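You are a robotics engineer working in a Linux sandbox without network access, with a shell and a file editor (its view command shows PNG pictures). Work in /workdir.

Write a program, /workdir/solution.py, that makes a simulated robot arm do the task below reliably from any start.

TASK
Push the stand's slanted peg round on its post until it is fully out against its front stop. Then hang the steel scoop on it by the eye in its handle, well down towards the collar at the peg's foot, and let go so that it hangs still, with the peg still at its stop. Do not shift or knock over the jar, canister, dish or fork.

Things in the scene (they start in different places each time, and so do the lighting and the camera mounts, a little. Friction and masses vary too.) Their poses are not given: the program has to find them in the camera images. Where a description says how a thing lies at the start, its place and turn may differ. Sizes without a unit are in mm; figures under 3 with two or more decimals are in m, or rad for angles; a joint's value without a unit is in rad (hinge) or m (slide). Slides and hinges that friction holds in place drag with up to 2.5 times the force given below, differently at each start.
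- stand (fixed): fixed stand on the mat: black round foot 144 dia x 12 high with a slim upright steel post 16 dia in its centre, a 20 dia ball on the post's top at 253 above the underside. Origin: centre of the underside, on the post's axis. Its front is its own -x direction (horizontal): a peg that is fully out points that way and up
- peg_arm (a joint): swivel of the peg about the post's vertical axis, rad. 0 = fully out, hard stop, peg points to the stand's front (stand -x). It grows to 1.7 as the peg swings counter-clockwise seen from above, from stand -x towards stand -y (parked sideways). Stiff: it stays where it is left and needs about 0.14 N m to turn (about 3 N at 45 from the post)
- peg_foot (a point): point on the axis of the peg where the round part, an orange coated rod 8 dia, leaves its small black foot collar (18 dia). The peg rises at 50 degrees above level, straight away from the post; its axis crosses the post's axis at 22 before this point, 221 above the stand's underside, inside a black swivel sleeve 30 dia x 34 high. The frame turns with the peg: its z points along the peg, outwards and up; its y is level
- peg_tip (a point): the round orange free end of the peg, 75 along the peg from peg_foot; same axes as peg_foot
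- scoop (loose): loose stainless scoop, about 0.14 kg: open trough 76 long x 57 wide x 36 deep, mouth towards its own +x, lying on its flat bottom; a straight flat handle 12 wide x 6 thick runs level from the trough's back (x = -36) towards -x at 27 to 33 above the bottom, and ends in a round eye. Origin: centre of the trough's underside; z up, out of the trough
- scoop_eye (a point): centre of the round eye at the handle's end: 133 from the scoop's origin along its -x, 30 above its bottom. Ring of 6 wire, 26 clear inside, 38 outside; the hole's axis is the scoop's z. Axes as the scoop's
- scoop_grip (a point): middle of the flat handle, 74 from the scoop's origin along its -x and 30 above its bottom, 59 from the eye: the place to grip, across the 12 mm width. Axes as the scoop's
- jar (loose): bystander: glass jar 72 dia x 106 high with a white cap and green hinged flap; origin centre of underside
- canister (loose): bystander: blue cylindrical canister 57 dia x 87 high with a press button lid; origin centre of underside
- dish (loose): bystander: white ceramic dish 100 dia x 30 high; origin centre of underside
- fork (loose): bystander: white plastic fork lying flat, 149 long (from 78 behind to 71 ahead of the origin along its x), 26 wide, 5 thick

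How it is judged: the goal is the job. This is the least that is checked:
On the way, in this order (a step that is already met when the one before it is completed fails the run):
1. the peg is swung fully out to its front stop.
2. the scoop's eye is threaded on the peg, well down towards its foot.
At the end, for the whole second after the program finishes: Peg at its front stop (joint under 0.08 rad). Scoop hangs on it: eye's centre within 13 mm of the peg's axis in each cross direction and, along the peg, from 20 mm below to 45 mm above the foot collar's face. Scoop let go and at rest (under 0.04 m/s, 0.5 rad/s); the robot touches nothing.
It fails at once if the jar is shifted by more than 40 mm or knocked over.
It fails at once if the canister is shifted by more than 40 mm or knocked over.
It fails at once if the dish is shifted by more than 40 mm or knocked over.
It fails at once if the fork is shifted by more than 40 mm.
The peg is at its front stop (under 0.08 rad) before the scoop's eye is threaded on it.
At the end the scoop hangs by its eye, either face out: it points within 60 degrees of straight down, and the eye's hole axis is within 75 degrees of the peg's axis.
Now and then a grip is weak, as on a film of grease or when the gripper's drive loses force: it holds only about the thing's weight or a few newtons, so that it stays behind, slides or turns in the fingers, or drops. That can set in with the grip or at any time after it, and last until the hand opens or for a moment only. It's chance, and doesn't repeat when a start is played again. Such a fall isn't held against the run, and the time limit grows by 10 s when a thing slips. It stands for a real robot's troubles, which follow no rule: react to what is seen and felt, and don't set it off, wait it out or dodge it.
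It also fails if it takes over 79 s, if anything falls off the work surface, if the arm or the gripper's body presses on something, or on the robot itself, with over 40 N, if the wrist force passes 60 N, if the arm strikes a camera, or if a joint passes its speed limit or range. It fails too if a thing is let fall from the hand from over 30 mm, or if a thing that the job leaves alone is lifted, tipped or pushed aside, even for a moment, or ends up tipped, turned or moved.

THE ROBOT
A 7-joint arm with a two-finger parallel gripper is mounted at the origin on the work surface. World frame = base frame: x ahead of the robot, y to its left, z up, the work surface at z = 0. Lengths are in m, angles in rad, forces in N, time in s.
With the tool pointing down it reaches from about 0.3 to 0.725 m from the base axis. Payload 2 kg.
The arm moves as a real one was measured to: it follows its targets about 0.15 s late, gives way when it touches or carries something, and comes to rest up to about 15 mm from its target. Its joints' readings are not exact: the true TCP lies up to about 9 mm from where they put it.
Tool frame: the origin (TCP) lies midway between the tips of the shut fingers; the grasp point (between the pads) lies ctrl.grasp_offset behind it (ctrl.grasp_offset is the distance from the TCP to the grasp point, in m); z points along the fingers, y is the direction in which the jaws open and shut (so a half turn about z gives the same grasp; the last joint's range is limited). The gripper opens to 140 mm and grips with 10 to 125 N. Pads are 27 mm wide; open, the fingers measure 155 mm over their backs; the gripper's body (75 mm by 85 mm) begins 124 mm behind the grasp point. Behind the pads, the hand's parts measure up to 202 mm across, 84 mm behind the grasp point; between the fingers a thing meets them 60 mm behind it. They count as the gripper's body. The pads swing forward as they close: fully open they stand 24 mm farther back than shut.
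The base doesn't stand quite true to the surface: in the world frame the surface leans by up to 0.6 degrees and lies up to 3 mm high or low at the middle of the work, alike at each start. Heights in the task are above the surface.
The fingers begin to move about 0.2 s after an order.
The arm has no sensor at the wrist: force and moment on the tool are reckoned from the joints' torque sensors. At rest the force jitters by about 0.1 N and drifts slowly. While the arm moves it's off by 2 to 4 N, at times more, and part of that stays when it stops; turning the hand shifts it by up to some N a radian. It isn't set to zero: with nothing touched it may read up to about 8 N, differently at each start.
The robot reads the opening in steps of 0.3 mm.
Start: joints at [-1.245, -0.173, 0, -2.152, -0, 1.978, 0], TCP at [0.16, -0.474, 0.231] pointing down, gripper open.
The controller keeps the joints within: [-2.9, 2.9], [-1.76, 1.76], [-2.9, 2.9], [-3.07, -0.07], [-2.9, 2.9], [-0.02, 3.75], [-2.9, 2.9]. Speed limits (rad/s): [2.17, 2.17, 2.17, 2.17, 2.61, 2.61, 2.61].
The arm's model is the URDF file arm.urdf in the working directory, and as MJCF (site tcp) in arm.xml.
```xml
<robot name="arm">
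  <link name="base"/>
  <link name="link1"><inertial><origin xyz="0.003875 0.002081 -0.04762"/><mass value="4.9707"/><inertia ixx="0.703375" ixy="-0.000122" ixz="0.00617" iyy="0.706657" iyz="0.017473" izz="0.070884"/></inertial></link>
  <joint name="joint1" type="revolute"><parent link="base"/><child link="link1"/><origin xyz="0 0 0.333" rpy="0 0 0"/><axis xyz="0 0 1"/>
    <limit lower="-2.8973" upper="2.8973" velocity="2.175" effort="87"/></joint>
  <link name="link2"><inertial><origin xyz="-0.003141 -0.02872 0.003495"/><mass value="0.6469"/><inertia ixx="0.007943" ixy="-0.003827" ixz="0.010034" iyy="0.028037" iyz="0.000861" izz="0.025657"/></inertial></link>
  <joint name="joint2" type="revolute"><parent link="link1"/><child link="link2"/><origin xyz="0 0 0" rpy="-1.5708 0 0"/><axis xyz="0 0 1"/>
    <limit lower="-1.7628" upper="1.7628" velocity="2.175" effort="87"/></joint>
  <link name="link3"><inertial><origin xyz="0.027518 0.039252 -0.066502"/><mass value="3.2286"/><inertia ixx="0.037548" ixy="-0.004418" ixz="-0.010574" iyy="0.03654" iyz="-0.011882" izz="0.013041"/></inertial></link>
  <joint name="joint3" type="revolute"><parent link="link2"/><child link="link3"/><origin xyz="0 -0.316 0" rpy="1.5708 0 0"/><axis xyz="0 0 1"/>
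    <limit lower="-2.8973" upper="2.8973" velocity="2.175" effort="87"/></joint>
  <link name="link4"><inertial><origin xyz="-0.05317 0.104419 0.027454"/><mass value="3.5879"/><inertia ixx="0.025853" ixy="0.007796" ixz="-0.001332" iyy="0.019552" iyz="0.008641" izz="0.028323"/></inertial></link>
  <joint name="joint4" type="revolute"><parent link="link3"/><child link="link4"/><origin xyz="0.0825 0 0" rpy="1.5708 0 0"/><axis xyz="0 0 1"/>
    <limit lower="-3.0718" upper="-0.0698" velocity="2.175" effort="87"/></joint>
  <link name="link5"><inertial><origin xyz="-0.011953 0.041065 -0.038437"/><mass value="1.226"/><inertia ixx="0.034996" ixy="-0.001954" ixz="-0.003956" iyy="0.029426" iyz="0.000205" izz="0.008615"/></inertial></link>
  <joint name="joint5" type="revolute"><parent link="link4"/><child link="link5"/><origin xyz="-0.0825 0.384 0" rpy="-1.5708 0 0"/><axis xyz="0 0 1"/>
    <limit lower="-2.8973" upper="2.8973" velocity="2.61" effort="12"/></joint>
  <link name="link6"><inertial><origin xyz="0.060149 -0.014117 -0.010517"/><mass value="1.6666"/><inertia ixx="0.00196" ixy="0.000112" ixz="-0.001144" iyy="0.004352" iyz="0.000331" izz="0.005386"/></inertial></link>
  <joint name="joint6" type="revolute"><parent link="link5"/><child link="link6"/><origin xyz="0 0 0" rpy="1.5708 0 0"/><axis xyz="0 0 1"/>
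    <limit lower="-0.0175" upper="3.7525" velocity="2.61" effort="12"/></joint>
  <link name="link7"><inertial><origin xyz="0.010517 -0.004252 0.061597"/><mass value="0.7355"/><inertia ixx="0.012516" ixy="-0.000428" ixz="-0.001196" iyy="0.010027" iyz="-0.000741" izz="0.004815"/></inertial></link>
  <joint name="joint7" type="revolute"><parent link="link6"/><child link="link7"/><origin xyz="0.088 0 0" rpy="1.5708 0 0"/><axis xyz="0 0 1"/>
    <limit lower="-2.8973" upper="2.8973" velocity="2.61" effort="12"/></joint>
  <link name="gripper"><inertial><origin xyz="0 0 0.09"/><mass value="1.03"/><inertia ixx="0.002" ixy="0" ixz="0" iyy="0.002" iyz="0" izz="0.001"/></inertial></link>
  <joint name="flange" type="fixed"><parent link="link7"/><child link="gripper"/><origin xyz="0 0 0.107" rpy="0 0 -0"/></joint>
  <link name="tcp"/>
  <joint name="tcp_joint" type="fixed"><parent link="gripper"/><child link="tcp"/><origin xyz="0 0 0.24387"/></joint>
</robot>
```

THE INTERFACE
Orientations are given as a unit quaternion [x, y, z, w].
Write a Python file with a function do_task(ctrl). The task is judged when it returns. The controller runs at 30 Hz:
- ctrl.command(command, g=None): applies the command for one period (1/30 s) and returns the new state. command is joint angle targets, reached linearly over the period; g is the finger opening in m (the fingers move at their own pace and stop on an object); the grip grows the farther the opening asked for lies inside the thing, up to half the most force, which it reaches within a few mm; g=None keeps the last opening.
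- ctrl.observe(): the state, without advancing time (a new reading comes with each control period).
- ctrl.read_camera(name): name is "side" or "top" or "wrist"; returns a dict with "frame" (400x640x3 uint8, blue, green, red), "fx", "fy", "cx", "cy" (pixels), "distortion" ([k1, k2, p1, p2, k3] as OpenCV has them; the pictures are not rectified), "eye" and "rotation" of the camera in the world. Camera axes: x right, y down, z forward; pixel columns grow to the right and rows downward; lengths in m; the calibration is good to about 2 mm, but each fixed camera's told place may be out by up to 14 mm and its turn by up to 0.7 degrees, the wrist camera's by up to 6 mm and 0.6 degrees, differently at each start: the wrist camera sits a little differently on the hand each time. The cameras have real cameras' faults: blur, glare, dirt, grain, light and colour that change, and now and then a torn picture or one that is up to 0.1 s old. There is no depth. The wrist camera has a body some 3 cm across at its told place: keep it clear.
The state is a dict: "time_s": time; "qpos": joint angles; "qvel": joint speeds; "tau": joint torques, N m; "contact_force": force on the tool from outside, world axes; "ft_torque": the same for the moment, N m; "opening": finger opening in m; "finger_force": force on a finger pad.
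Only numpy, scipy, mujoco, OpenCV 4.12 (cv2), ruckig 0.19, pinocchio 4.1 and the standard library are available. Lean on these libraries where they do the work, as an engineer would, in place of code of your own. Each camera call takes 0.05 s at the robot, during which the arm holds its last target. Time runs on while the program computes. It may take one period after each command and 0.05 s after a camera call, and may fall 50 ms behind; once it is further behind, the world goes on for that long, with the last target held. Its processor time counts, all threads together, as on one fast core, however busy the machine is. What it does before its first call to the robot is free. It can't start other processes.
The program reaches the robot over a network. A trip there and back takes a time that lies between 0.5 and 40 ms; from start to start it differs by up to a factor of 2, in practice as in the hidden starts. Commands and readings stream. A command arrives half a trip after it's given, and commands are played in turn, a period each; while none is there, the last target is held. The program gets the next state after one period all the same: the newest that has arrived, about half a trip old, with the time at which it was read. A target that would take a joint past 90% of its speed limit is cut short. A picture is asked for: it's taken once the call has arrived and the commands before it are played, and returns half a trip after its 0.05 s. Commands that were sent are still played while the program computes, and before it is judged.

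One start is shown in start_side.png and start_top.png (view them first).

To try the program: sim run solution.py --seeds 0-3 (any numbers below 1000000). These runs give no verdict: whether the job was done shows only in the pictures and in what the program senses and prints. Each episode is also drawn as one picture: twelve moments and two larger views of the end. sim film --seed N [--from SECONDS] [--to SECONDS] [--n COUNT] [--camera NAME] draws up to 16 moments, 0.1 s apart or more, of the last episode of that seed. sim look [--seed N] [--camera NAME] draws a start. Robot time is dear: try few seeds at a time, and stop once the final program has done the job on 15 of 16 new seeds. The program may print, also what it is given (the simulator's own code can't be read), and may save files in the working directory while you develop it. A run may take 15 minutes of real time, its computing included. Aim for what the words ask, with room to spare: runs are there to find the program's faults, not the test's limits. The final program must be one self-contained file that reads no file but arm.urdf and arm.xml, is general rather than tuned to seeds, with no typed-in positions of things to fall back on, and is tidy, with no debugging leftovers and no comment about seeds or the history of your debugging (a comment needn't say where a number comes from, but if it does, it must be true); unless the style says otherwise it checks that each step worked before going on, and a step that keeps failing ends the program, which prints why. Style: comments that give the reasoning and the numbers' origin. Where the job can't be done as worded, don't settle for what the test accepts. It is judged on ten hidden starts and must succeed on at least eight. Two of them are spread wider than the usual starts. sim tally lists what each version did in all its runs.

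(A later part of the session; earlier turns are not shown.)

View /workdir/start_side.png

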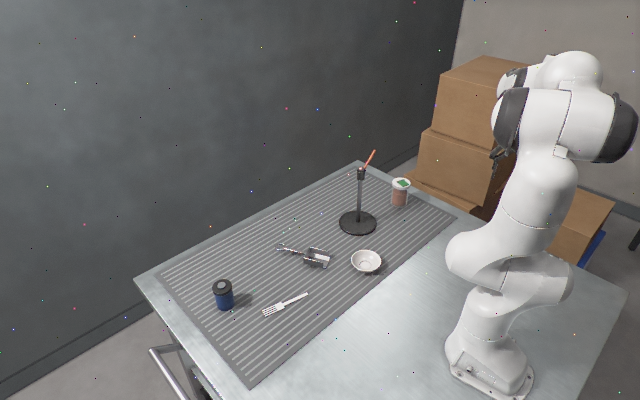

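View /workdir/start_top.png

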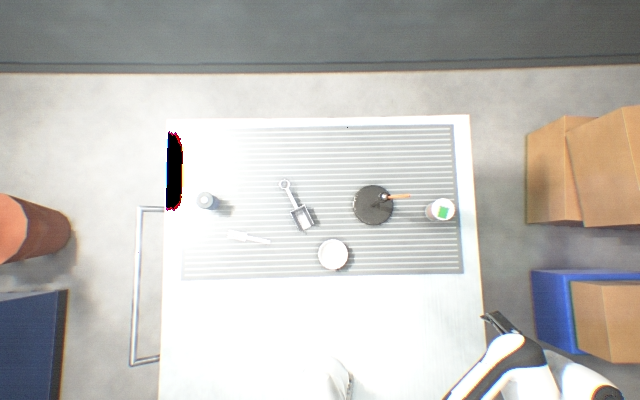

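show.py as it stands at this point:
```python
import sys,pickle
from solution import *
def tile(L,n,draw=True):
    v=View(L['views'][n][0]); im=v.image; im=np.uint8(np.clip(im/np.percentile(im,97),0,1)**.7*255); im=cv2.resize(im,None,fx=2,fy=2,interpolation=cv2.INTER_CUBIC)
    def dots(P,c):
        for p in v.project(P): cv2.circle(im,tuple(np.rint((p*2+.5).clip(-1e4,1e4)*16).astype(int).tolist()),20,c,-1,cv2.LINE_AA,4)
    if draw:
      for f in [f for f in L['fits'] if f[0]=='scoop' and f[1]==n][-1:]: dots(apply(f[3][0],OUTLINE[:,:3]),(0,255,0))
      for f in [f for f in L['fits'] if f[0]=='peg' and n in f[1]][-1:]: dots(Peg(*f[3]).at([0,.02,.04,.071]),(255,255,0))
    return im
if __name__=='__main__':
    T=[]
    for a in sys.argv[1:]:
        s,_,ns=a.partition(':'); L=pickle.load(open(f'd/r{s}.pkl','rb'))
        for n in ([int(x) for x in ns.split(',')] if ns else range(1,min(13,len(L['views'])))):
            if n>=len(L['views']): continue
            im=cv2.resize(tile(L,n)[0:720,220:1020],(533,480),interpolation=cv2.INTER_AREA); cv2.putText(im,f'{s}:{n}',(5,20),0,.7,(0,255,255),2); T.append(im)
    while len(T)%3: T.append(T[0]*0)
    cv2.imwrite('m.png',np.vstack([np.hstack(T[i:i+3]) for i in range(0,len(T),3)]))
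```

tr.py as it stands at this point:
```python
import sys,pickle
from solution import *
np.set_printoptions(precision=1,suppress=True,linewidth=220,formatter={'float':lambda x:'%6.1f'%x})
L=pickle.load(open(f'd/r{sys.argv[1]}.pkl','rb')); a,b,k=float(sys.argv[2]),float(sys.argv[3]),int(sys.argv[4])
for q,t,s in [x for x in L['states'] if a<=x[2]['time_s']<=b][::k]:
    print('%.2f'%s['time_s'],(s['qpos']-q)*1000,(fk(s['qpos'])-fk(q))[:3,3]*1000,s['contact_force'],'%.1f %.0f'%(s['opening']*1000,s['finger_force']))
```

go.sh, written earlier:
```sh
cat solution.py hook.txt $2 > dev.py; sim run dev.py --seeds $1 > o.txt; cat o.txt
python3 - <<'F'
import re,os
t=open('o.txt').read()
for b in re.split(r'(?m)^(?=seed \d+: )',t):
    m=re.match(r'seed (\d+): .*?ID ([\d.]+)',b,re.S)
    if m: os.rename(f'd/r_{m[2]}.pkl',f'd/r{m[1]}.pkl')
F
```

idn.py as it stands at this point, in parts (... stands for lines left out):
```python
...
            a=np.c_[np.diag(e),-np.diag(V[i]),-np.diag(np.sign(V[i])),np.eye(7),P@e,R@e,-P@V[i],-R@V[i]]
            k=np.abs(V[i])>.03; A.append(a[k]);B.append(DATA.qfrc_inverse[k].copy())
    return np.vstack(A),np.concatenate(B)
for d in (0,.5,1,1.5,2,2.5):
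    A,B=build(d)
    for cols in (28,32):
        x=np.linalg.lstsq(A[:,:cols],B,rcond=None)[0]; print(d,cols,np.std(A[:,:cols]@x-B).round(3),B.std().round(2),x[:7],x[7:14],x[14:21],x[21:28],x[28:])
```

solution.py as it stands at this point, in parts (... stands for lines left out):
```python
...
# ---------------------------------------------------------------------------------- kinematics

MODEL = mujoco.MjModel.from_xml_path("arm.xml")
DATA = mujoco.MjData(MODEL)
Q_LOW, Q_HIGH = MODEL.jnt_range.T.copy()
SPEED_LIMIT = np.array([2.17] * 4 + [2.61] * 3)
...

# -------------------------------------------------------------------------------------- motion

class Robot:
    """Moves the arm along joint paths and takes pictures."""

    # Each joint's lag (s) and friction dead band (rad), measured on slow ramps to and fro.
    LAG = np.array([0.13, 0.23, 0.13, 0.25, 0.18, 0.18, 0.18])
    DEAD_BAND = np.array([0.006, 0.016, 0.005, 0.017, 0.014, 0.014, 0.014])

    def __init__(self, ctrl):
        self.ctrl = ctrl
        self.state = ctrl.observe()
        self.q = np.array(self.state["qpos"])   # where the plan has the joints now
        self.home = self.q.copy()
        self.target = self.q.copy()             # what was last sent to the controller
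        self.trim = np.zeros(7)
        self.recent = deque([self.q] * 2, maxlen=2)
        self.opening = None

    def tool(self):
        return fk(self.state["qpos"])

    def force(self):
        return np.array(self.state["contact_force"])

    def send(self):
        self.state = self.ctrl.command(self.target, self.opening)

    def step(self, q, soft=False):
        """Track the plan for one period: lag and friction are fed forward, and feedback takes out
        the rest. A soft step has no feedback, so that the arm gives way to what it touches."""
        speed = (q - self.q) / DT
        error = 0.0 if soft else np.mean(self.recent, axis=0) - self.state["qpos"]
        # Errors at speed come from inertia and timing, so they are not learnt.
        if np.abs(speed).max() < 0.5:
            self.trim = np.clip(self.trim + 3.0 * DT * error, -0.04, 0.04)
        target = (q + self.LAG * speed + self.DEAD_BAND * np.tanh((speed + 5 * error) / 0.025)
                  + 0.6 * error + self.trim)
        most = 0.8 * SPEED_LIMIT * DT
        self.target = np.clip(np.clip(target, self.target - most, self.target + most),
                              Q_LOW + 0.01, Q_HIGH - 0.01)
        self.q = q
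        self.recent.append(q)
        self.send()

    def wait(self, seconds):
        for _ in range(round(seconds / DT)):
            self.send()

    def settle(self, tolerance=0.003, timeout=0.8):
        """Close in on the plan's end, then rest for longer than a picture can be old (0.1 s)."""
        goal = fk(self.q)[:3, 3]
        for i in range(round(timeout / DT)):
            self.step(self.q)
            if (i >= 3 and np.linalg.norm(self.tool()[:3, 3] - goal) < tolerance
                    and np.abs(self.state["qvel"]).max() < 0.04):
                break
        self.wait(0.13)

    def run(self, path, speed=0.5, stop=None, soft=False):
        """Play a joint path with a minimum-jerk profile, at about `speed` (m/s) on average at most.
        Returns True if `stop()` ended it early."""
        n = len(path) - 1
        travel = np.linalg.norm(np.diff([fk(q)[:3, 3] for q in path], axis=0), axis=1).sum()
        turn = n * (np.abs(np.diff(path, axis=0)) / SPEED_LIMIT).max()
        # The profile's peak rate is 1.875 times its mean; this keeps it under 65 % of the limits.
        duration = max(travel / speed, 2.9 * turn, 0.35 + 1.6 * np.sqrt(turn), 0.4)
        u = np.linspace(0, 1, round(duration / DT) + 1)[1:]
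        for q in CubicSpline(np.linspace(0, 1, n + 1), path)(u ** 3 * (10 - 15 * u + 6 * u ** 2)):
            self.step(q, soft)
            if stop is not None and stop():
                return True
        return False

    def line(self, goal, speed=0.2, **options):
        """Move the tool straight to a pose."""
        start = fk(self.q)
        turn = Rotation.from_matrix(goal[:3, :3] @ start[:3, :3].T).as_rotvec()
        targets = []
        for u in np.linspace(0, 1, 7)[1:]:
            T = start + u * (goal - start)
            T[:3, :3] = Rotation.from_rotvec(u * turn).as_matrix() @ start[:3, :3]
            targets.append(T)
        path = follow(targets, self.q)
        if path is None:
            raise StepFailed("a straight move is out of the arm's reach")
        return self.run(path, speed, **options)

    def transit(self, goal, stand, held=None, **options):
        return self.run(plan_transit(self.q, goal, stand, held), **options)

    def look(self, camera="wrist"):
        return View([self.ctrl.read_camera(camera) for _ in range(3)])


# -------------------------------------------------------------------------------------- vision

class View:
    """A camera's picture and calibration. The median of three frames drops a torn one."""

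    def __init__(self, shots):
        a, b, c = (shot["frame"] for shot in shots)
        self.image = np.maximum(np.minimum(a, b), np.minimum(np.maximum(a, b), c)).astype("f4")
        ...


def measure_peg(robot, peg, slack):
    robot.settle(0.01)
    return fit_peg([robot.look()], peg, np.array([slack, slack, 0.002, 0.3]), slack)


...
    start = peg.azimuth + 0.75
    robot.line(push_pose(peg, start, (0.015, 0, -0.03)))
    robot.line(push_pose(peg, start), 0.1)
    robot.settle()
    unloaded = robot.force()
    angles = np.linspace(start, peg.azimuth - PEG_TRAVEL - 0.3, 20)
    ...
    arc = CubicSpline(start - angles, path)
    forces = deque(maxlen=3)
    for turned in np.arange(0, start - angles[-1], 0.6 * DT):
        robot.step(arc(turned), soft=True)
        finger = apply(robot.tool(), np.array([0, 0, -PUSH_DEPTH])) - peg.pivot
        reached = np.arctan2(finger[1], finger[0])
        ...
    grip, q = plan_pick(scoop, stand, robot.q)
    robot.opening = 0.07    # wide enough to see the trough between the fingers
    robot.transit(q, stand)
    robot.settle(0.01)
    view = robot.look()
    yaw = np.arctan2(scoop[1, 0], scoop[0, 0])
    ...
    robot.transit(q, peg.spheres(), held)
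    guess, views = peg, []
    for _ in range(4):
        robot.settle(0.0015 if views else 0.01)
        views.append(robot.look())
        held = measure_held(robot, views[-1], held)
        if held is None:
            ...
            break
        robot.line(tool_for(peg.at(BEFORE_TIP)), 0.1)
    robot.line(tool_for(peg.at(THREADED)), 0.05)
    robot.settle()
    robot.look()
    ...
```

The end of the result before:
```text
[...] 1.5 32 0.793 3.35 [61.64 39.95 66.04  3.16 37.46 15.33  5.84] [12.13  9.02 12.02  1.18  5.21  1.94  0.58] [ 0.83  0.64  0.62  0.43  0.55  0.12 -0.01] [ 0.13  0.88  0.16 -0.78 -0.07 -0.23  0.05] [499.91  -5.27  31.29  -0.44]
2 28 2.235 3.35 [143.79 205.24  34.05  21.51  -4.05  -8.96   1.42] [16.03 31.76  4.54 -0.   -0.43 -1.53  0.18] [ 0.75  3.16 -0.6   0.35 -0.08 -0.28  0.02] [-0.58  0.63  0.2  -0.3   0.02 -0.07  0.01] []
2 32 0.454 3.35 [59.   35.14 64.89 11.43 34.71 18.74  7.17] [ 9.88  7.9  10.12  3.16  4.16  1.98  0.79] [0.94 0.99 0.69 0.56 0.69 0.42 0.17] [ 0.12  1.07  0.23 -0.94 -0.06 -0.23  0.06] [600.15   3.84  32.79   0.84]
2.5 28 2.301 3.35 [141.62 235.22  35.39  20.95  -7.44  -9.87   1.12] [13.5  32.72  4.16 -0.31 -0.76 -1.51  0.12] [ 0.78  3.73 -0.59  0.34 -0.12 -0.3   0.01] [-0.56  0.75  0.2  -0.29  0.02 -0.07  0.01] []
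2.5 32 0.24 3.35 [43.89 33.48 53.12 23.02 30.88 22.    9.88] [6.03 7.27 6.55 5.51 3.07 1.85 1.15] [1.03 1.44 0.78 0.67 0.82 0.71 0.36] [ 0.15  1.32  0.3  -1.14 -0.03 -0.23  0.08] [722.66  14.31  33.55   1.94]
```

```bash
cd /workdir; sed -i 's/for d in (0,.5,1,1.5,2,2.5)/for d in (2.5,2.6,2.7,2.8,3)/; s/for cols in (28,32)/for cols in (32,)/' idn.py; python3 idn.py
python3 - <<'E'
s=open('solution.py').read()
a=s.index('class Robot:'); b=s.index('    def line(self')
s=s[:a]+'''class Robot:
    """Moves the arm along joint paths and takes pictures.

    The arm acts as if tied to its target by springs and dampers, at the joints and at the flange,
    and its joints have dry friction. The figures are a least-squares fit to logged test moves.
    """

    JOINT_SPRING = np.array([40, 32, 50, 25, 31, 23, 10.0])
    JOINT_DAMPER = np.array([5, 7, 5.5, 5.8, 2.9, 1.8, 1.2])
    FLANGE_SPRING = np.array([750.0] * 3 + [16.0] * 3)
    FLANGE_DAMPER = np.array([34.0] * 3 + [2.1] * 3)
    FRICTION = np.array([1.03, 1.5, 0.78, 0.68, 0.83, 0.74, 0.38])
    STEADY_TORQUE = np.array([0.15, 1.35, 0.3, -1.15, 0, -0.23, 0.08])

    def __init__(self, ctrl):
        self.ctrl = ctrl
        self.state = ctrl.observe()
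        self.q = np.array(self.state["qpos"])   # where the plan has the joints now
        self.home = self.q.copy()
        self.target = self.q.copy()             # what was last sent to the controller
        self.trim = np.zeros(7)                 # learnt offset for what the model misses
        self.recent = deque([self.q] * 4, maxlen=4)
        self.opening = None

    def tool(self):
        return fk(self.state["qpos"])

    def force(self):
        return np.array(self.state["contact_force"])

    def lead(self, q, speed, acceleration):
        """How far the target has to be ahead of the joints for the springs to drive this motion."""
        DATA.qpos[:], DATA.qvel[:], DATA.qacc[:] = q, speed, acceleration
        mujoco.mj_inverse(MODEL, DATA)
        J = np.zeros((6, 7))
        mujoco.mj_jacBody(MODEL, DATA, J[:3], J[3:], MODEL.body("gripper").id)
        torque = (DATA.qfrc_inverse + self.JOINT_DAMPER * speed + J.T @ (self.FLANGE_DAMPER * (J @ speed))
                  + self.FRICTION * np.tanh(speed / 0.006) - self.STEADY_TORQUE)
        return np.linalg.solve(np.diag(self.JOINT_SPRING) + J.T * self.FLANGE_SPRING @ J, torque)

    def step(self, q, speed=0.0, acceleration=0.0, learn=False):
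        """One control period of the plan. The only feedback is the slow trim, so the arm stays
        compliant (under 1 N per mm)."""
        self.q = q
        self.recent.append(q)
        target = q + self.lead(q, speed + np.zeros(7), acceleration) + self.trim
        most = 0.85 * SPEED_LIMIT * DT
        self.target = np.clip(np.clip(target, self.target - most, self.target + most),
                              Q_LOW + 0.005, Q_HIGH - 0.005)
        self.state = self.ctrl.command(self.target, self.opening)
        # A reading answers the command of 2.6 periods before. At speed the doubt in that delay
        # outweighs the error.
        if learn and np.abs(speed).max() < 0.35:
            error = 0.6 * self.recent[0] + 0.4 * self.recent[1] - self.state["qpos"]
            self.trim = np.clip(self.trim + 2.0 * DT * error, -0.03, 0.03)

    def wait(self, seconds):
        for _ in range(round(seconds / DT)):
            self.step(self.q)

    def rest(self):
        """Wait until the arm has been still for as long as a picture can be old (0.1 s)."""
        places = deque(maxlen=4)
        for _ in range(30):
            self.step(self.q)
            places.append(self.tool()[:3, 3])
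            if len(places) == 4 and np.ptp(places, axis=0).max() < 0.0004:
                break

    def settle(self, tolerance):
        """Come to rest; while friction leaves the tool short of the plan, move it the rest of the way."""
        goal = self.q
        self.rest()
        for _ in range(3):
            if np.linalg.norm((self.tool() - fk(goal))[:3, 3]) < tolerance:
                break
            self.trim = np.clip(self.trim + 0.5 * (goal - self.state["qpos"]), -0.03, 0.03)
            self.run(np.array([self.state["qpos"], goal]), learn=False)
            self.rest()

    def run(self, path, speed=0.5, stop=None, learn=True):
        """Play a joint path with a minimum-jerk profile, at no more than `speed` (m/s) on average.
        Returns True if `stop()` ended it early."""
        n = len(path) - 1
        travel = np.linalg.norm(np.diff([fk(q)[:3, 3] for q in path], axis=0), axis=1).sum()
        turn = n * (np.abs(np.diff(path, axis=0)) / SPEED_LIMIT).max()
        # The profile's peak rate is 1.875 times its mean; this keeps it under 65 % of the limits.
        duration = max(travel / speed, 2.9 * turn, 0.3 + 1.8 * np.sqrt(turn))
        t = np.linspace(0, 1, round(duration / DT) + 1)
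        points = CubicSpline(np.linspace(0, 1, n + 1), path)(t ** 3 * (10 - 15 * t + 6 * t ** 2))
        speeds = np.gradient(points, DT, axis=0)
        accelerations = np.gradient(speeds, DT, axis=0)
        for sample_point in zip(points[1:], speeds[1:], accelerations[1:]):
            self.step(*sample_point, learn)
            if stop is not None and stop():
                return True
        return False

'''+s[b:]
s=s.replace('DATA = mujoco.MjData(MODEL)','MODEL.opt.gravity[:] = 0    # the controller carries the arm\'s own weight\nMODEL.opt.disableflags |= mujoco.mjtDisableBit.mjDSBL_CONSTRAINT\nDATA = mujoco.MjData(MODEL)')
s=s.replace('''        return View([self.ctrl''','''        self.rest()
        return View([self.ctrl''')
s=s.replace("    robot.settle(0.01)\n","").replace("        robot.settle(0.0015 if views else 0.01)\n","        robot.settle(0.002 if views else 0.02)\n")
s=s.replace("robot.settle()","robot.settle(0.004)").replace("robot.step(arc(turned), soft=True)","robot.step(arc(turned), 0.6 * arc(turned, 1))").replace("soft=True","learn=False")
open('solution.py','w').write(s)
h=open('hook.txt').read().replace('Robot.send','Robot.step').replace('def _s(s):\n    _send(s);','def _s(s,*a,**k):\n    _send(s,*a,**k);')
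open('hook.txt','w').write(h)
E
bash go.sh 2; python3 show.py 2; python3 tr.py 2 0 60 6
```

View /workdir/m.png

```text
2.5 32 0.24 3.35 [43.89 33.48 53.12 23.02 30.88 22.    9.88] [6.03 7.27 6.55 5.51 3.07 1.85 1.15] [1.03 1.44 0.78 0.67 0.82 0.71 0.36] [ 0.15  1.32  0.3  -1.14 -0.03 -0.23  0.08] [722.66  14.31  33.55   1.94]
2.6 32 0.291 3.35 [39.57 34.5  49.01 26.17 29.64 22.51 10.29] [5.08 7.31 5.61 6.07 2.83 1.79 1.21] [1.04 1.56 0.8  0.7  0.84 0.77 0.4 ] [ 0.16  1.38  0.32 -1.18 -0.03 -0.23  0.08] [746.19  16.53  33.52   2.11]
2.7 32 0.377 3.35 [34.9  36.38 44.33 29.6  28.22 22.93 10.49] [4.09 7.45 4.6  6.63 2.58 1.73 1.24] [1.06 1.71 0.81 0.74 0.86 0.82 0.43] [ 0.17  1.43  0.33 -1.22 -0.02 -0.23  0.09] [768.03  18.63  33.39   2.26]
2.8 32 0.487 3.35 [30.   39.36 39.16 33.28 26.6  23.23 10.39] [3.08 7.71 3.55 7.21 2.33 1.66 1.25] [1.07 1.87 0.81 0.77 0.87 0.86 0.46] [ 0.18  1.48  0.35 -1.25 -0.01 -0.23  0.09] [787.31  20.53  33.11   2.36]
3 32 0.749 3.35 [20.17 49.59 27.99 41.22 22.72 23.39  8.89] [1.11 8.67 1.45 8.3  1.85 1.51 1.14] [1.1  2.25 0.82 0.85 0.85 0.9  0.47] [ 0.2   1.58  0.38 -1.3   0.   -0.22  0.07] [814.01  23.27  31.97   2.39]
seed 2: ran (33.93 s, 0.2 s of it while the program computed)
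  peaks (forces smoothed over 0.04 s; joint_speed as a share of its limit): {'wrist_N': 18.86, 'joint_speed': 0.65}
  printed:
    top [0.672 0.178 0.221] 3.717551306747922 0.50145966 0.125
       peg fit [-0.09 -0.24  0.26  0.45  0.72] 0.19 [0.6684 0.1685 0.2215] 3.854
       peg fit [-0.23 -0.12  0.31  0.42  0.57] 0.29 [0.6626 0.1656 0.2221] 2.83
    peg swung 1.02 rad to its stop 0.13
    11.275
       scoop [ 0.6486 -0.1004  0.03  ] [ 0.6341 -0.0998  0.03  ] 0.5 [ 0.6348 -0.1003  0.0354] 0.58 25.0 [ 0.43  1.   -1.13 -1.08  0.74  1.22  2.84]
       held [-0.0015  0.0036  0.003 ] 0.63 0.009077 61.93527410821844
    16.825
       hang 1.5389778802106029 [ 0.83 -0.38 -0.35 -2.46 -0.89  2.38 -1.79] (array([65.,  0.]), np.float64(0.4130387488171543))
       held [ 0.0002 -0.0004 -0.0012] 0.65 0.009077 61.96249045427976
       peg fit [-0.21  1.06  0.11  0.91  0.03] 0.29 [0.6609 0.1741 0.223 ] 2.843
       miss [-0.0419  0.0126 -0.0367] 22.5
       held [-0.0001  0.0001  0.0009] 0.74 0.009077 61.923456690819876
       peg fit [-0.64  1.06  0.58  1.39 -0.21] 0.82 [0.6575 0.1741 0.2268] 2.85
       miss [ 0.0013 -0.0011  0.0013] 23.7667
    ID 455.8990
seed 2 drawn, picture: /workdir/pics/film_36_2.png
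1 run
0.03 [  -0.0   -0.0   -0.0   -0.0    0.0   -0.0    0.0] [  -0.0    0.0    0.0] [  -0.2    0.2   -2.1] 139.9 0
0.63 [  -1.8   -0.2    0.1   -0.5   -0.0   -0.1   -1.4] [  -0.9   -0.1   -0.1] [   0.0    0.2   -2.0] 139.9 0
0.83 [ -24.3   -3.9    2.0   -5.8   -1.2   -2.3  -19.6] [ -11.8   -1.3   -1.0] [  -3.8   -2.5   -2.1] 121.8 0
1.03 [ -63.3   -8.6    5.7  -15.1   -3.7   -4.8  -48.0] [ -30.8   -7.0   -3.3] [  -1.8   -2.8   -1.2] 71.7 0
1.23 [-100.7  -11.0    9.7  -23.1   -4.5   -6.6  -74.9] [ -46.6  -20.9   -6.3] [  -3.4   -1.1   -1.9] 21.9 0
1.43 [-123.7  -12.2   12.9  -27.0   -5.2   -8.9  -90.7] [ -50.4  -40.7   -8.2] [  -0.5   -4.1   -1.9] 0.0 0
1.63 [-126.5  -11.5   14.0  -26.6   -5.4  -10.3  -91.6] [ -39.5  -56.2   -8.9] [  -0.1   -3.9   -1.7] 0.0 0
1.83 [-108.1   -8.9   12.7  -21.4   -5.1  -10.6  -77.5] [ -21.3  -56.8   -8.1] [   1.8   -0.9   -3.6] 0.0 0
2.03 [ -73.6   -5.3    9.4  -13.1   -4.4   -9.8  -52.1] [  -7.2  -41.6   -5.7] [   1.7    1.6   -2.7] 0.0 0
2.23 [ -33.7   -1.5    5.1   -3.9   -3.9   -8.4  -23.3] [  -1.8  -19.6   -2.8] [  -1.2    3.2   -2.2] 0.0 0
2.43 [  -4.9    0.9    1.7    2.2   -4.3   -7.7   -2.7] [  -1.3   -3.4   -0.7] [  -0.3   -0.3   -2.9] 0.0 0
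2.84 [  -1.2    0.9    1.6    2.6   -4.3   -7.7    0.0] [  -1.5   -1.0   -0.5] [   0.3   -0.9   -3.8] 0.0 0
3.04 [  -2.3   -3.4    1.2    1.3   -4.4   -8.7   24.8] [  -2.1   -2.1    1.3] [  -0.6   -2.0   -2.6] 0.0 0
3.24 [  -1.5  -10.7   -1.4   -2.7   -4.3   -7.4   69.8] [  -2.7   -3.4    4.0] [   0.3   -1.0   -0.9] 0.0 0
3.44 [   2.1  -15.9   -6.6   -5.2   -3.3   -9.3   97.5] [  -3.8   -4.3    5.8] [  -2.1   -0.8   -2.0] 0.0 0
3.64 [   3.4  -16.0   -8.5   -6.0   -0.5   -8.4   91.1] [  -3.6   -4.0    5.8] [  -1.3    0.4   -0.3] 0.0 0
3.84 [   4.5  -10.4   -8.1   -4.3    3.0   -4.3   54.6] [  -2.1   -2.0    3.9] [  -0.7    1.7   -0.7] 0.0 0
4.04 [   3.7   -3.0   -5.6   -1.4    4.6    0.2   10.8] [  -0.2   -0.2    1.3] [   1.4   -0.7   -1.6] 0.0 0
4.24 [   3.6   -0.5   -4.9    1.9    4.8   -1.1   -3.0] [   0.3    0.4    1.3] [  -0.7    0.0    0.4] 0.0 0
4.44 [   1.7    2.5   -4.9   21.1    5.4  -17.7   -4.3] [   2.0   -0.4    7.2] [   1.0    2.2    1.4] 0.0 0
4.64 [  -0.3    3.7   -1.2   18.9    5.0  -15.2   -1.8] [   2.0    0.6    5.5] [   0.5    0.3   -1.6] 0.0 0
4.84 [  -0.4    3.8   -0.1    3.7    5.1   -0.1   -1.3] [   0.9    1.0   -0.5] [   1.2    1.1   -1.7] 0.0 0
5.04 [  -2.5    9.2    1.1   10.2    5.4   -1.4  -42.2] [   2.7    0.8   -0.7] [   1.2    1.2   -1.8] 0.0 0
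5.24 [  -5.1   10.7    3.1   12.5    1.1   -2.0  -53.0] [   3.5   -0.4   -0.5] [  -1.2    0.7   -1.1] 0.0 0
5.44 [  -4.8    5.2    3.8    8.0   -2.8   -2.7  -49.6] [   2.0   -0.9    0.5] [  -0.5    1.7   -2.0] 0.0 0
5.64 [  -5.7    4.5    4.0    6.1   -3.9   -1.9  -49.6] [   1.8   -1.7    0.1] [   0.6    1.1   -1.1] 0.0 0
5.84 [  -5.3    4.5    3.1    5.7   -4.3   -1.8  -49.9] [   1.7   -2.1   -0.1] [   0.0   -0.7   -1.4] 0.0 0
6.04 [  -6.7    5.4    1.3    5.2   -9.4    3.1  -50.4] [   3.7   -5.0   -0.0] [   2.3   -1.0   -2.9] 0.0 1
6.24 [  -9.8    7.7   -1.5    6.8  -15.5    6.3  -52.5] [   6.2   -9.7   -0.1] [   5.2   -4.6   -3.3] 0.0 2
6.44 [  -8.6    5.0   -4.1    3.6  -18.7    4.6  -52.8] [   5.1  -11.6   -0.4] [   0.8   -5.8   -1.9] 0.0 2
6.64 [  -8.6    0.7   -4.9   -1.7  -20.4    3.4  -53.0] [   3.3  -12.8   -0.8] [   0.1   -4.3   -1.3] 0.0 2
6.84 [  -9.0   -3.6   -5.1   -7.1  -21.1    2.7  -53.6] [   1.5  -13.7   -1.1] [  -1.0   -7.3   -1.6] 0.0 2
7.04 [  -9.0   -6.5   -4.9  -11.0  -21.1    2.6  -53.8] [   0.3  -13.9   -1.5] [  -3.0   -6.8   -1.4] 0.0 2
7.24 [  -9.5   -8.0   -5.2  -11.9  -22.5   -3.1  -53.2] [  -1.3  -15.2   -2.0] [  -4.6   -7.8   -1.9] 0.0 3
7.44 [ -10.1  -11.6   -5.3  -14.8  -24.1   -9.0  -51.6] [  -3.6  -16.8   -2.3] [  -2.7   -8.3   -2.3] -0.0 3
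7.64 [ -10.1  -14.7   -5.2  -16.9  -24.7  -16.0  -50.1] [  -6.1  -17.7   -2.6] [  -4.4   -8.7   -2.5] -0.0 4
7.84 [  -9.9  -17.3   -4.3  -18.2  -23.6  -23.6  -49.2] [  -8.7  -17.7   -2.9] [  -4.6   -9.0   -1.9] -0.0 4
8.04 [  -8.6  -19.9   -3.7  -20.0  -21.2  -29.4  -48.5] [ -11.3  -16.9   -3.3] [  -4.9   -6.4   -1.9] -0.0 4
8.24 [  -7.4  -25.3   -7.3  -22.9  -24.3  -41.2  -48.3] [ -14.8  -20.6   -3.3] [  -9.7  -10.5   -0.7] -0.0 5
8.44 [ -23.3  -32.0    6.3  -27.9  -27.8  -53.8  -50.6] [ -19.2  -24.6   -3.6] [  -7.9  -13.2   -0.2] 0.0 7
8.64 [  -7.1  -34.6  -10.7  -27.0  -29.1  -69.5  -11.3] [ -23.1  -27.1   -3.8] [ -13.3  -16.6    2.1] 0.0 8
8.84 [  -7.5  -28.2   -7.7  -19.1  -31.8  -72.6   36.9] [ -21.9  -25.7   -4.1] [  -9.2  -13.9    0.9] -0.0 7
9.04 [  -4.0  -17.6   -6.4   -9.3  -33.3  -62.1   77.8] [ -16.7  -20.8   -4.0] [  -9.5  -10.9   -0.9] 0.0 6
9.24 [  -3.6   -7.1   -0.5   -2.8  -28.4  -40.9  108.0] [ -10.3  -12.8   -3.8] [  -4.3   -7.4   -3.4] -0.0 4
9.44 [  -0.8   -0.8    3.2   -0.7  -19.3  -21.2  105.3] [  -5.9   -4.6   -3.5] [  -2.5   -4.5   -2.5] -0.0 1
9.64 [   0.4    1.4    5.5    0.0   -8.9   -9.0   69.7] [  -3.3    1.0   -2.5] [   0.6   -0.7   -1.5] -0.0 0
9.84 [  -1.9   -0.3    4.3    1.3   -5.7   -8.1   22.8] [  -2.0   -0.2   -0.5] [  -1.1   -0.0   -2.5] -0.0 0
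10.04 [  -2.6    0.1    3.3    1.6   -5.9   -7.9    1.4] [  -1.6   -1.3   -0.6] [  -0.8   -1.0   -3.5] -0.0 0
10.24 [  -1.4   11.5    3.8    5.3   -6.3    3.0  -28.3] [   2.1    0.7   -3.9] [  -0.4   -2.2   -4.4] -0.0 0
10.44 [   0.3   24.1    3.4    5.9   -7.4   21.2  -65.9] [   7.1    2.4   -8.1] [   1.9   -0.5   -3.8] -0.0 0
10.64 [   4.5   25.5   -0.7    2.7   -6.4   26.8  -76.2] [   8.0    2.8   -9.4] [   0.5   -0.6   -3.1] -0.0 0
10.84 [   5.2   15.7   -1.9   -1.8   -4.7   21.8  -51.1] [   5.6    2.1   -6.5] [  -1.3   -2.9   -2.5] -0.0 0
11.04 [   1.4    2.7    0.0   -3.7   -4.1   10.3  -10.5] [   2.0    0.2   -1.9] [  -1.0   -1.8   -3.5] -0.0 0
11.24 [   0.1   -1.7    0.5   -3.6   -4.2    5.1    3.6] [   0.6   -0.6   -0.1] [  -0.3   -0.6   -1.9] -0.0 0
11.65 [  -1.8  -11.3    9.7  -11.1   -9.5   11.6   -1.8] [  -0.4    2.0    2.4] [  -1.0   -1.1   -1.7] -0.0 0
11.85 [ -10.0  -48.0   46.3  -39.0  -28.7   36.1  -23.3] [  -3.4   12.8   12.4] [  -1.8    0.4   -1.2] 34.7 0
12.05 [ -20.0  -88.2   88.6  -70.3  -53.8   66.6  -43.1] [  -2.8   23.8   21.4] [  -1.9    0.2   -2.3] 70.1 0
12.25 [ -27.8 -113.0  116.2  -89.5  -70.6   86.6  -53.9] [   0.7   27.7   20.0] [  -0.7   -1.5   -2.7] 70.1 0
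12.45 [ -30.6 -112.8  118.9  -88.7  -71.2   88.6  -53.1] [   2.5   19.7    9.7] [  -2.2   -1.2   -2.4] 70.1 0
12.65 [ -27.3  -89.2   96.1  -67.7  -55.1   70.9  -40.5] [   2.9    6.3    2.9] [  -1.9   -2.8   -2.0] 70.1 0
12.85 [ -18.5  -50.7   56.8  -33.7  -28.6   40.3  -19.6] [   3.5    0.1    1.5] [  -3.1   -1.9    0.4] 70.1 0
13.05 [  -8.9  -14.7   19.7   -4.0   -4.8   12.7   -1.2] [   3.3    0.7    0.5] [  -0.6   -0.0   -2.6] 70.1 0
13.25 [  -5.0   -5.5    8.9    1.7    0.6    5.4    1.6] [   2.6    1.0    0.3] [  -3.0   -1.7   -0.8] 70.1 0
13.66 [ -11.8   -7.2    9.4   16.6   -0.5   -8.0    5.5] [   2.5    1.6    5.0] [  -0.2   -0.3   -1.2] 70.1 0
13.86 [ -19.0   -8.3    3.9   39.0   -4.8  -30.4    8.9] [   2.1    1.1   13.1] [  -1.7   -1.4    0.1] 45.1 0
14.06 [ -13.3   -8.5   -3.3   33.0   -7.1  -30.2    6.2] [   1.9    0.0   13.8] [  -1.1   -1.0   -2.2] 45.1 0
14.26 [  -3.3   -4.3   -4.9   11.3   -3.0  -13.6    0.7] [   0.5   -0.4    6.7] [  -2.1   -1.4   -3.2] 45.1 0
14.46 [   1.1   -1.6   -2.5   -0.8   -0.4   -2.1   -0.9] [  -0.4   -0.2    1.5] [  -2.2   -0.3   -1.3] 45.1 0
14.66 [   1.6  -12.4   -9.0    6.0   -7.4  -15.8    2.0] [   0.0    0.0   10.9] [  -1.0   -0.4    0.1] 45.1 0
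14.86 [   1.8   -7.3   -6.2    2.5   -4.8   -9.7    0.8] [  -0.1   -0.1    6.6] [  -2.6   -0.8   -0.9] 45.1 0
15.06 [  -0.0    0.8   -0.5    0.1   -0.3   -0.1    0.2] [  -0.3   -0.5   -0.2] [  -2.8    1.1   -0.7] 45.1 0
15.26 [  -0.0    0.8   -0.5    0.1   -0.3   -0.1    0.3] [  -0.2   -0.4   -0.2] [  -3.3    0.2   -1.1] 45.1 0
15.46 [   0.0    0.8   -0.4    0.1   -0.3   -0.1    0.3] [  -0.2   -0.4   -0.2] [  -2.3    4.5    2.3] 10.6 28
15.66 [   0.2    0.7   -0.8    0.1   -1.1   -0.2    0.1] [  -0.3   -0.7    0.0] [  -3.5    1.6    1.0] 9.1 62
15.86 [   0.1    1.3   -0.4   -0.0   -0.7    0.5    0.0] [  -0.3   -0.7   -0.4] [  -3.6    1.7    1.0] 9.1 62
16.06 [  -2.0   18.5   10.8   -6.8   12.4   26.3   -3.1] [   1.6   -1.0  -15.3] [  -3.1   -0.4   -4.7] 9.1 62
16.26 [   2.7   30.7   15.6  -22.5   20.4   47.9   -6.8] [   2.5   -1.0  -27.2] [  -3.6   -1.2   -6.1] 9.1 62
16.46 [   8.7   18.6    7.6  -27.9   13.5   40.1   -6.5] [   2.5   -0.3  -19.7] [  -1.6   -1.1   -2.0] 9.1 62
16.66 [   1.6    4.9    1.2   -5.0    4.7   11.3   -1.1] [   2.0   -0.2   -4.6] [  -1.3   -1.2   -3.0] 9.1 62
17.07 [  -0.7    3.2    0.4    0.9    3.3    4.4   -0.4] [   1.6   -0.1   -1.8] [  -2.5   -2.7   -5.8] 9.1 62
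17.27 [  -1.2    4.5   -0.0    2.0    4.6    3.1    3.1] [   1.6    0.1   -2.0] [  -2.6   -2.3   -5.9] 9.1 62
17.47 [  -2.2    7.4   -2.3    5.3    3.9   -2.9   10.2] [   0.1   -0.6   -1.6] [  -1.3   -0.9   -6.9] 9.1 62
17.67 [  -1.7    9.8   -5.7    7.9    7.1  -11.7   21.6] [  -1.4    0.9   -0.8] [  -2.0   -0.5   -4.7] 9.1 62
17.87 [  -3.1   13.9   -6.8   10.7   12.6  -15.2   35.7] [  -1.3    1.9   -1.8] [  -3.0   -0.8   -5.0] 9.1 62
18.07 [  -5.4   19.2   -8.3   14.6   18.6  -19.5   51.2] [  -1.2    2.4   -2.7] [  -1.9   -0.4   -2.2] 9.1 62
18.27 [  -6.9   24.3  -10.7   18.7   24.5  -24.7   67.4] [  -1.2    2.9   -3.1] [  -0.8    0.1   -3.9] 9.1 62
18.47 [  -8.2   29.2  -13.4   22.3   30.1  -29.3   83.3] [  -1.2    3.0   -3.3] [  -2.6   -0.7   -4.9] 9.1 62
18.67 [  -9.1   33.7  -16.3   25.5   35.2  -33.3   98.2] [  -1.4    2.5   -3.3] [   0.8   -3.3   -4.4] 9.1 62
18.87 [  -9.5   37.3  -19.5   28.1   39.5  -36.4  111.5] [  -1.8    1.4   -3.0] [  -0.0   -1.2   -4.3] 9.1 62
19.07 [  -9.3   40.0  -22.7   30.0   43.1  -38.4  122.6] [  -2.6   -0.3   -2.7] [  -0.4   -1.8   -5.3] 9.1 62
19.27 [  -8.6   41.7  -25.8   31.4   45.7  -39.5  130.9] [  -3.7   -2.6   -2.5] [   0.1   -1.9   -4.3] 9.1 62
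19.47 [  -7.4   42.3  -28.7   32.2   47.5  -39.6  135.9] [  -4.8   -5.2   -2.7] [   1.0   -0.4   -4.7] 9.1 62
19.67 [  -5.9   41.7  -31.2   32.5   48.5  -39.1  137.6] [  -5.8   -7.9   -3.3] [   0.3   -2.4   -6.2] 9.1 62
19.87 [  -4.0   40.0  -33.0   32.1   48.6  -38.0  135.7] [  -6.4  -10.5   -4.2] [  -0.7   -0.2   -4.7] 9.1 62
20.07 [  -2.1   37.1  -33.9   31.1   47.8  -36.5  130.3] [  -6.6  -12.7   -5.3] [  -0.9   -0.9   -4.2] 9.1 62
20.27 [  -0.1   33.4  -34.0   29.4   46.3  -34.9  121.7] [  -6.1  -14.3   -6.2] [  -2.0    1.3   -5.6] 9.1 62
20.47 [   1.7   29.1  -33.3   26.8   43.8  -32.9  110.3] [  -5.3  -15.2   -7.0] [  -0.4    0.5   -4.7] 9.1 62
20.67 [   3.4   24.4  -31.6   23.4   40.4  -30.6   96.7] [  -4.3  -15.2   -7.4] [  -1.8    0.6   -3.9] 9.1 62
20.87 [   5.0   19.6  -29.3   19.2   36.2  -27.9   81.5] [  -3.4  -14.4   -7.5] [  -1.9   -0.3   -5.8] 9.1 62
21.07 [   6.3   14.9  -26.4   14.5   31.3  -24.8   65.3] [  -2.8  -12.9   -7.3] [  -3.7    1.4   -4.5] 9.1 62
21.27 [   7.4   10.4  -23.2    9.4   26.0  -21.4   49.0] [  -2.6  -11.0   -7.0] [  -2.2    0.3   -4.4] 9.1 62
21.47 [   8.3    6.3  -19.9    4.3   20.5  -17.8   33.4] [  -2.9   -8.9   -6.8] [  -3.5   -1.2   -3.6] 9.1 62
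21.67 [   8.9    2.7  -16.7   -0.4   15.3  -14.4   19.5] [  -3.5   -6.8   -6.5] [  -2.4   -0.2   -3.5] 9.1 62
21.87 [   7.9    0.1  -11.9   -2.5    9.4   -9.4    9.0] [  -3.0   -4.1   -4.8] [  -2.2   -3.3   -5.9] 9.1 62
22.07 [   7.3   -1.1   -7.4   -1.7    4.2   -5.6    3.0] [  -2.0   -1.3   -2.4] [  -1.4   -2.9   -6.4] 9.1 62
22.27 [   7.3   -1.0   -6.2   -1.3    2.7   -5.1    0.8] [  -1.7   -0.6   -1.8] [  -2.3   -0.0   -4.2] 9.1 62
22.47 [   7.3   -1.0   -6.2   -1.3    2.7   -5.1    0.8] [  -1.7   -0.6   -1.8] [  -2.4   -1.1   -4.7] 9.1 62
22.87 [   5.1   -9.8   -8.1   -6.8    2.4   -7.0   -5.3] [  -2.9   -3.6   -1.1] [  -2.4   -2.4   -4.6] 9.1 62
23.07 [  -6.5  -27.7   -6.4  -19.4    0.4   -4.2  -17.7] [  -4.2   -9.4    1.4] [  -4.3   -2.8   -3.3] 9.1 62
23.27 [ -11.8  -21.9   -0.8  -18.2   -2.8    0.7  -13.3] [  -2.6   -8.7    1.1] [  -2.8   -0.2   -4.0] 9.1 62
23.47 [  -7.0   -0.4    4.3   -1.7   -3.5    3.0   -0.1] [   0.7   -1.1    0.1] [  -3.4   -2.7   -4.4] 9.1 62
23.67 [  -5.5    3.0    4.7    1.2   -3.5    2.9    1.9] [   1.2    0.2    0.1] [  -3.5   -2.2   -3.9] 9.1 62
24.07 [  -5.4    2.4    4.9    1.2   -3.2    2.3    1.6] [   1.1    0.2    0.3] [  -3.0   -1.2   -2.5] 9.1 62
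24.27 [  -2.1   -5.6    6.7    0.5    3.3   -6.6   -2.4] [  -1.3    0.9    2.7] [  -2.7   -1.5   -3.0] 9.1 62
24.48 [   2.1  -15.3    7.2   -2.3   10.2  -15.3   -7.1] [  -4.1    1.3    4.8] [  -2.8   -0.6   -4.3] 9.1 62
24.68 [   4.6  -20.4    7.3   -4.7   12.5  -19.3   -8.8] [  -5.5    1.7    5.8] [  -2.3   -1.7   -4.4] 9.1 62
24.88 [   4.5  -18.3    6.1   -4.9   10.6  -16.8   -8.0] [  -4.7    1.7    5.2] [  -1.8   -1.6   -2.6] 9.1 62
25.07 [   2.2  -10.5    3.7   -3.1    5.5   -9.1   -4.5] [  -2.6    1.1    3.0] [  -2.8    0.6   -5.6] 9.1 62
25.27 [  -0.1   -2.2    1.3   -0.9    0.4   -1.1   -0.7] [  -0.5    0.4    0.6] [  -3.3   -0.3   -6.7] 9.1 62
25.48 [  -0.3   -0.8    0.8   -0.6   -0.2    0.1   -0.3] [  -0.3    0.3    0.1] [  -4.1    0.1   -5.5] 9.1 62
25.88 [  -0.2   -1.3    0.9   -0.6    0.2   -0.5   -0.7] [  -0.3    0.3    0.4] [  -3.5   -0.6   -5.2] 9.1 62
26.08 [   2.0  -10.4    2.4   -0.4    6.9   -9.2   -8.6] [  -1.2    0.7    4.5] [  -2.8   -1.3   -4.9] 9.1 62
26.28 [  -0.1   -3.1    0.5   -0.7    1.4   -1.7   -2.4] [  -0.3   -0.1    1.1] [  -3.7   -1.4   -6.7] 9.1 62
26.48 [  -0.4    0.1    0.1   -0.7   -0.5    0.6    0.3] [  -0.2   -0.1   -0.3] [  -4.3   -1.5   -5.7] 9.1 62
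26.89 [  -0.5    0.1    0.1   -0.7   -0.5    0.6    0.3] [  -0.2   -0.1   -0.3] [  -5.0   -3.2   -4.7] 9.1 62
27.09 [  -0.5    0.1    0.1   -0.0   -0.5    0.6    0.3] [   0.1    0.0    0.0] [  -4.9   -3.1   -3.4] 27.2 0
27.29 [  -0.5    0.1    0.1    1.4   -0.5    0.7    0.3] [   0.7    0.3    0.8] [  -4.4   -2.1   -3.5] 40.1 0
27.49 [  -0.5    0.1    0.1    1.4   -0.5    0.6    0.3] [   0.7    0.3    0.8] [  -4.2   -2.6   -3.4] 40.1 0
27.69 [  -0.4    0.1    0.1    1.4   -0.5    0.6    0.3] [   0.7    0.3    0.8] [  -4.1   -2.3   -3.3] 40.1 0
27.89 [  -1.2    2.8   -0.6    2.3   -1.4    3.0    1.1] [   1.3    0.1    0.0] [  -4.1   -2.5   -3.2] 40.1 0
28.09 [  -5.5   22.9   -8.4   10.6  -10.3   24.1    6.6] [   7.3   -0.6   -4.3] [  -1.5   -0.7   -5.2] 40.1 0
28.29 [  -4.9   22.0  -10.3    7.0  -11.3   26.0    6.5] [   6.8   -1.0   -5.4] [  -1.6   -1.6   -4.0] 40.1 0
28.49 [   0.4    1.5   -3.7   -0.3   -2.8    6.2    0.6] [   1.1   -0.0   -0.4] [  -2.1   -0.7   -3.6] 40.1 0
28.90 [   1.3   -2.3   -1.8   -1.1   -1.0    1.4   -0.3] [   0.0    0.1    0.7] [  -0.7   -1.7   -2.7] 40.1 0
29.31 [   1.3   -2.3   -1.8   -1.1   -1.0    1.4   -0.3] [   0.0    0.1    0.7] [  -1.1   -2.4   -3.1] 40.1 0
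29.93 [   1.3   -2.3   -1.8   -1.1   -1.0    1.4   -0.3] [   0.0    0.1    0.7] [  -1.6   -2.4   -2.7] 40.1 0
30.33 [   1.3   -2.3   -1.8   -1.1   -1.0    1.4   -0.3] [   0.0    0.2    0.7] [  -1.7   -2.4   -2.6] 40.1 0
30.95 [   1.3   -2.3   -1.8   -1.1   -1.1    1.4   -0.3] [   0.0    0.1    0.7] [  -1.6   -2.4   -2.8] 40.1 0
31.36 [   1.3   -2.3   -1.8   -1.1   -1.0    1.4   -0.3] [   0.0    0.1    0.7] [  -1.5   -2.5   -2.8] 40.1 0
31.97 [   1.3   -2.3   -1.8   -1.1   -1.0    1.4   -0.3] [   0.0    0.1    0.7] [  -1.7   -2.2   -2.9] 40.1 0
32.38 [   1.3   -2.3   -1.8   -1.1   -1.0    1.4   -0.3] [   0.0    0.1    0.7] [  -1.6   -2.2   -2.9] 40.1 0
```

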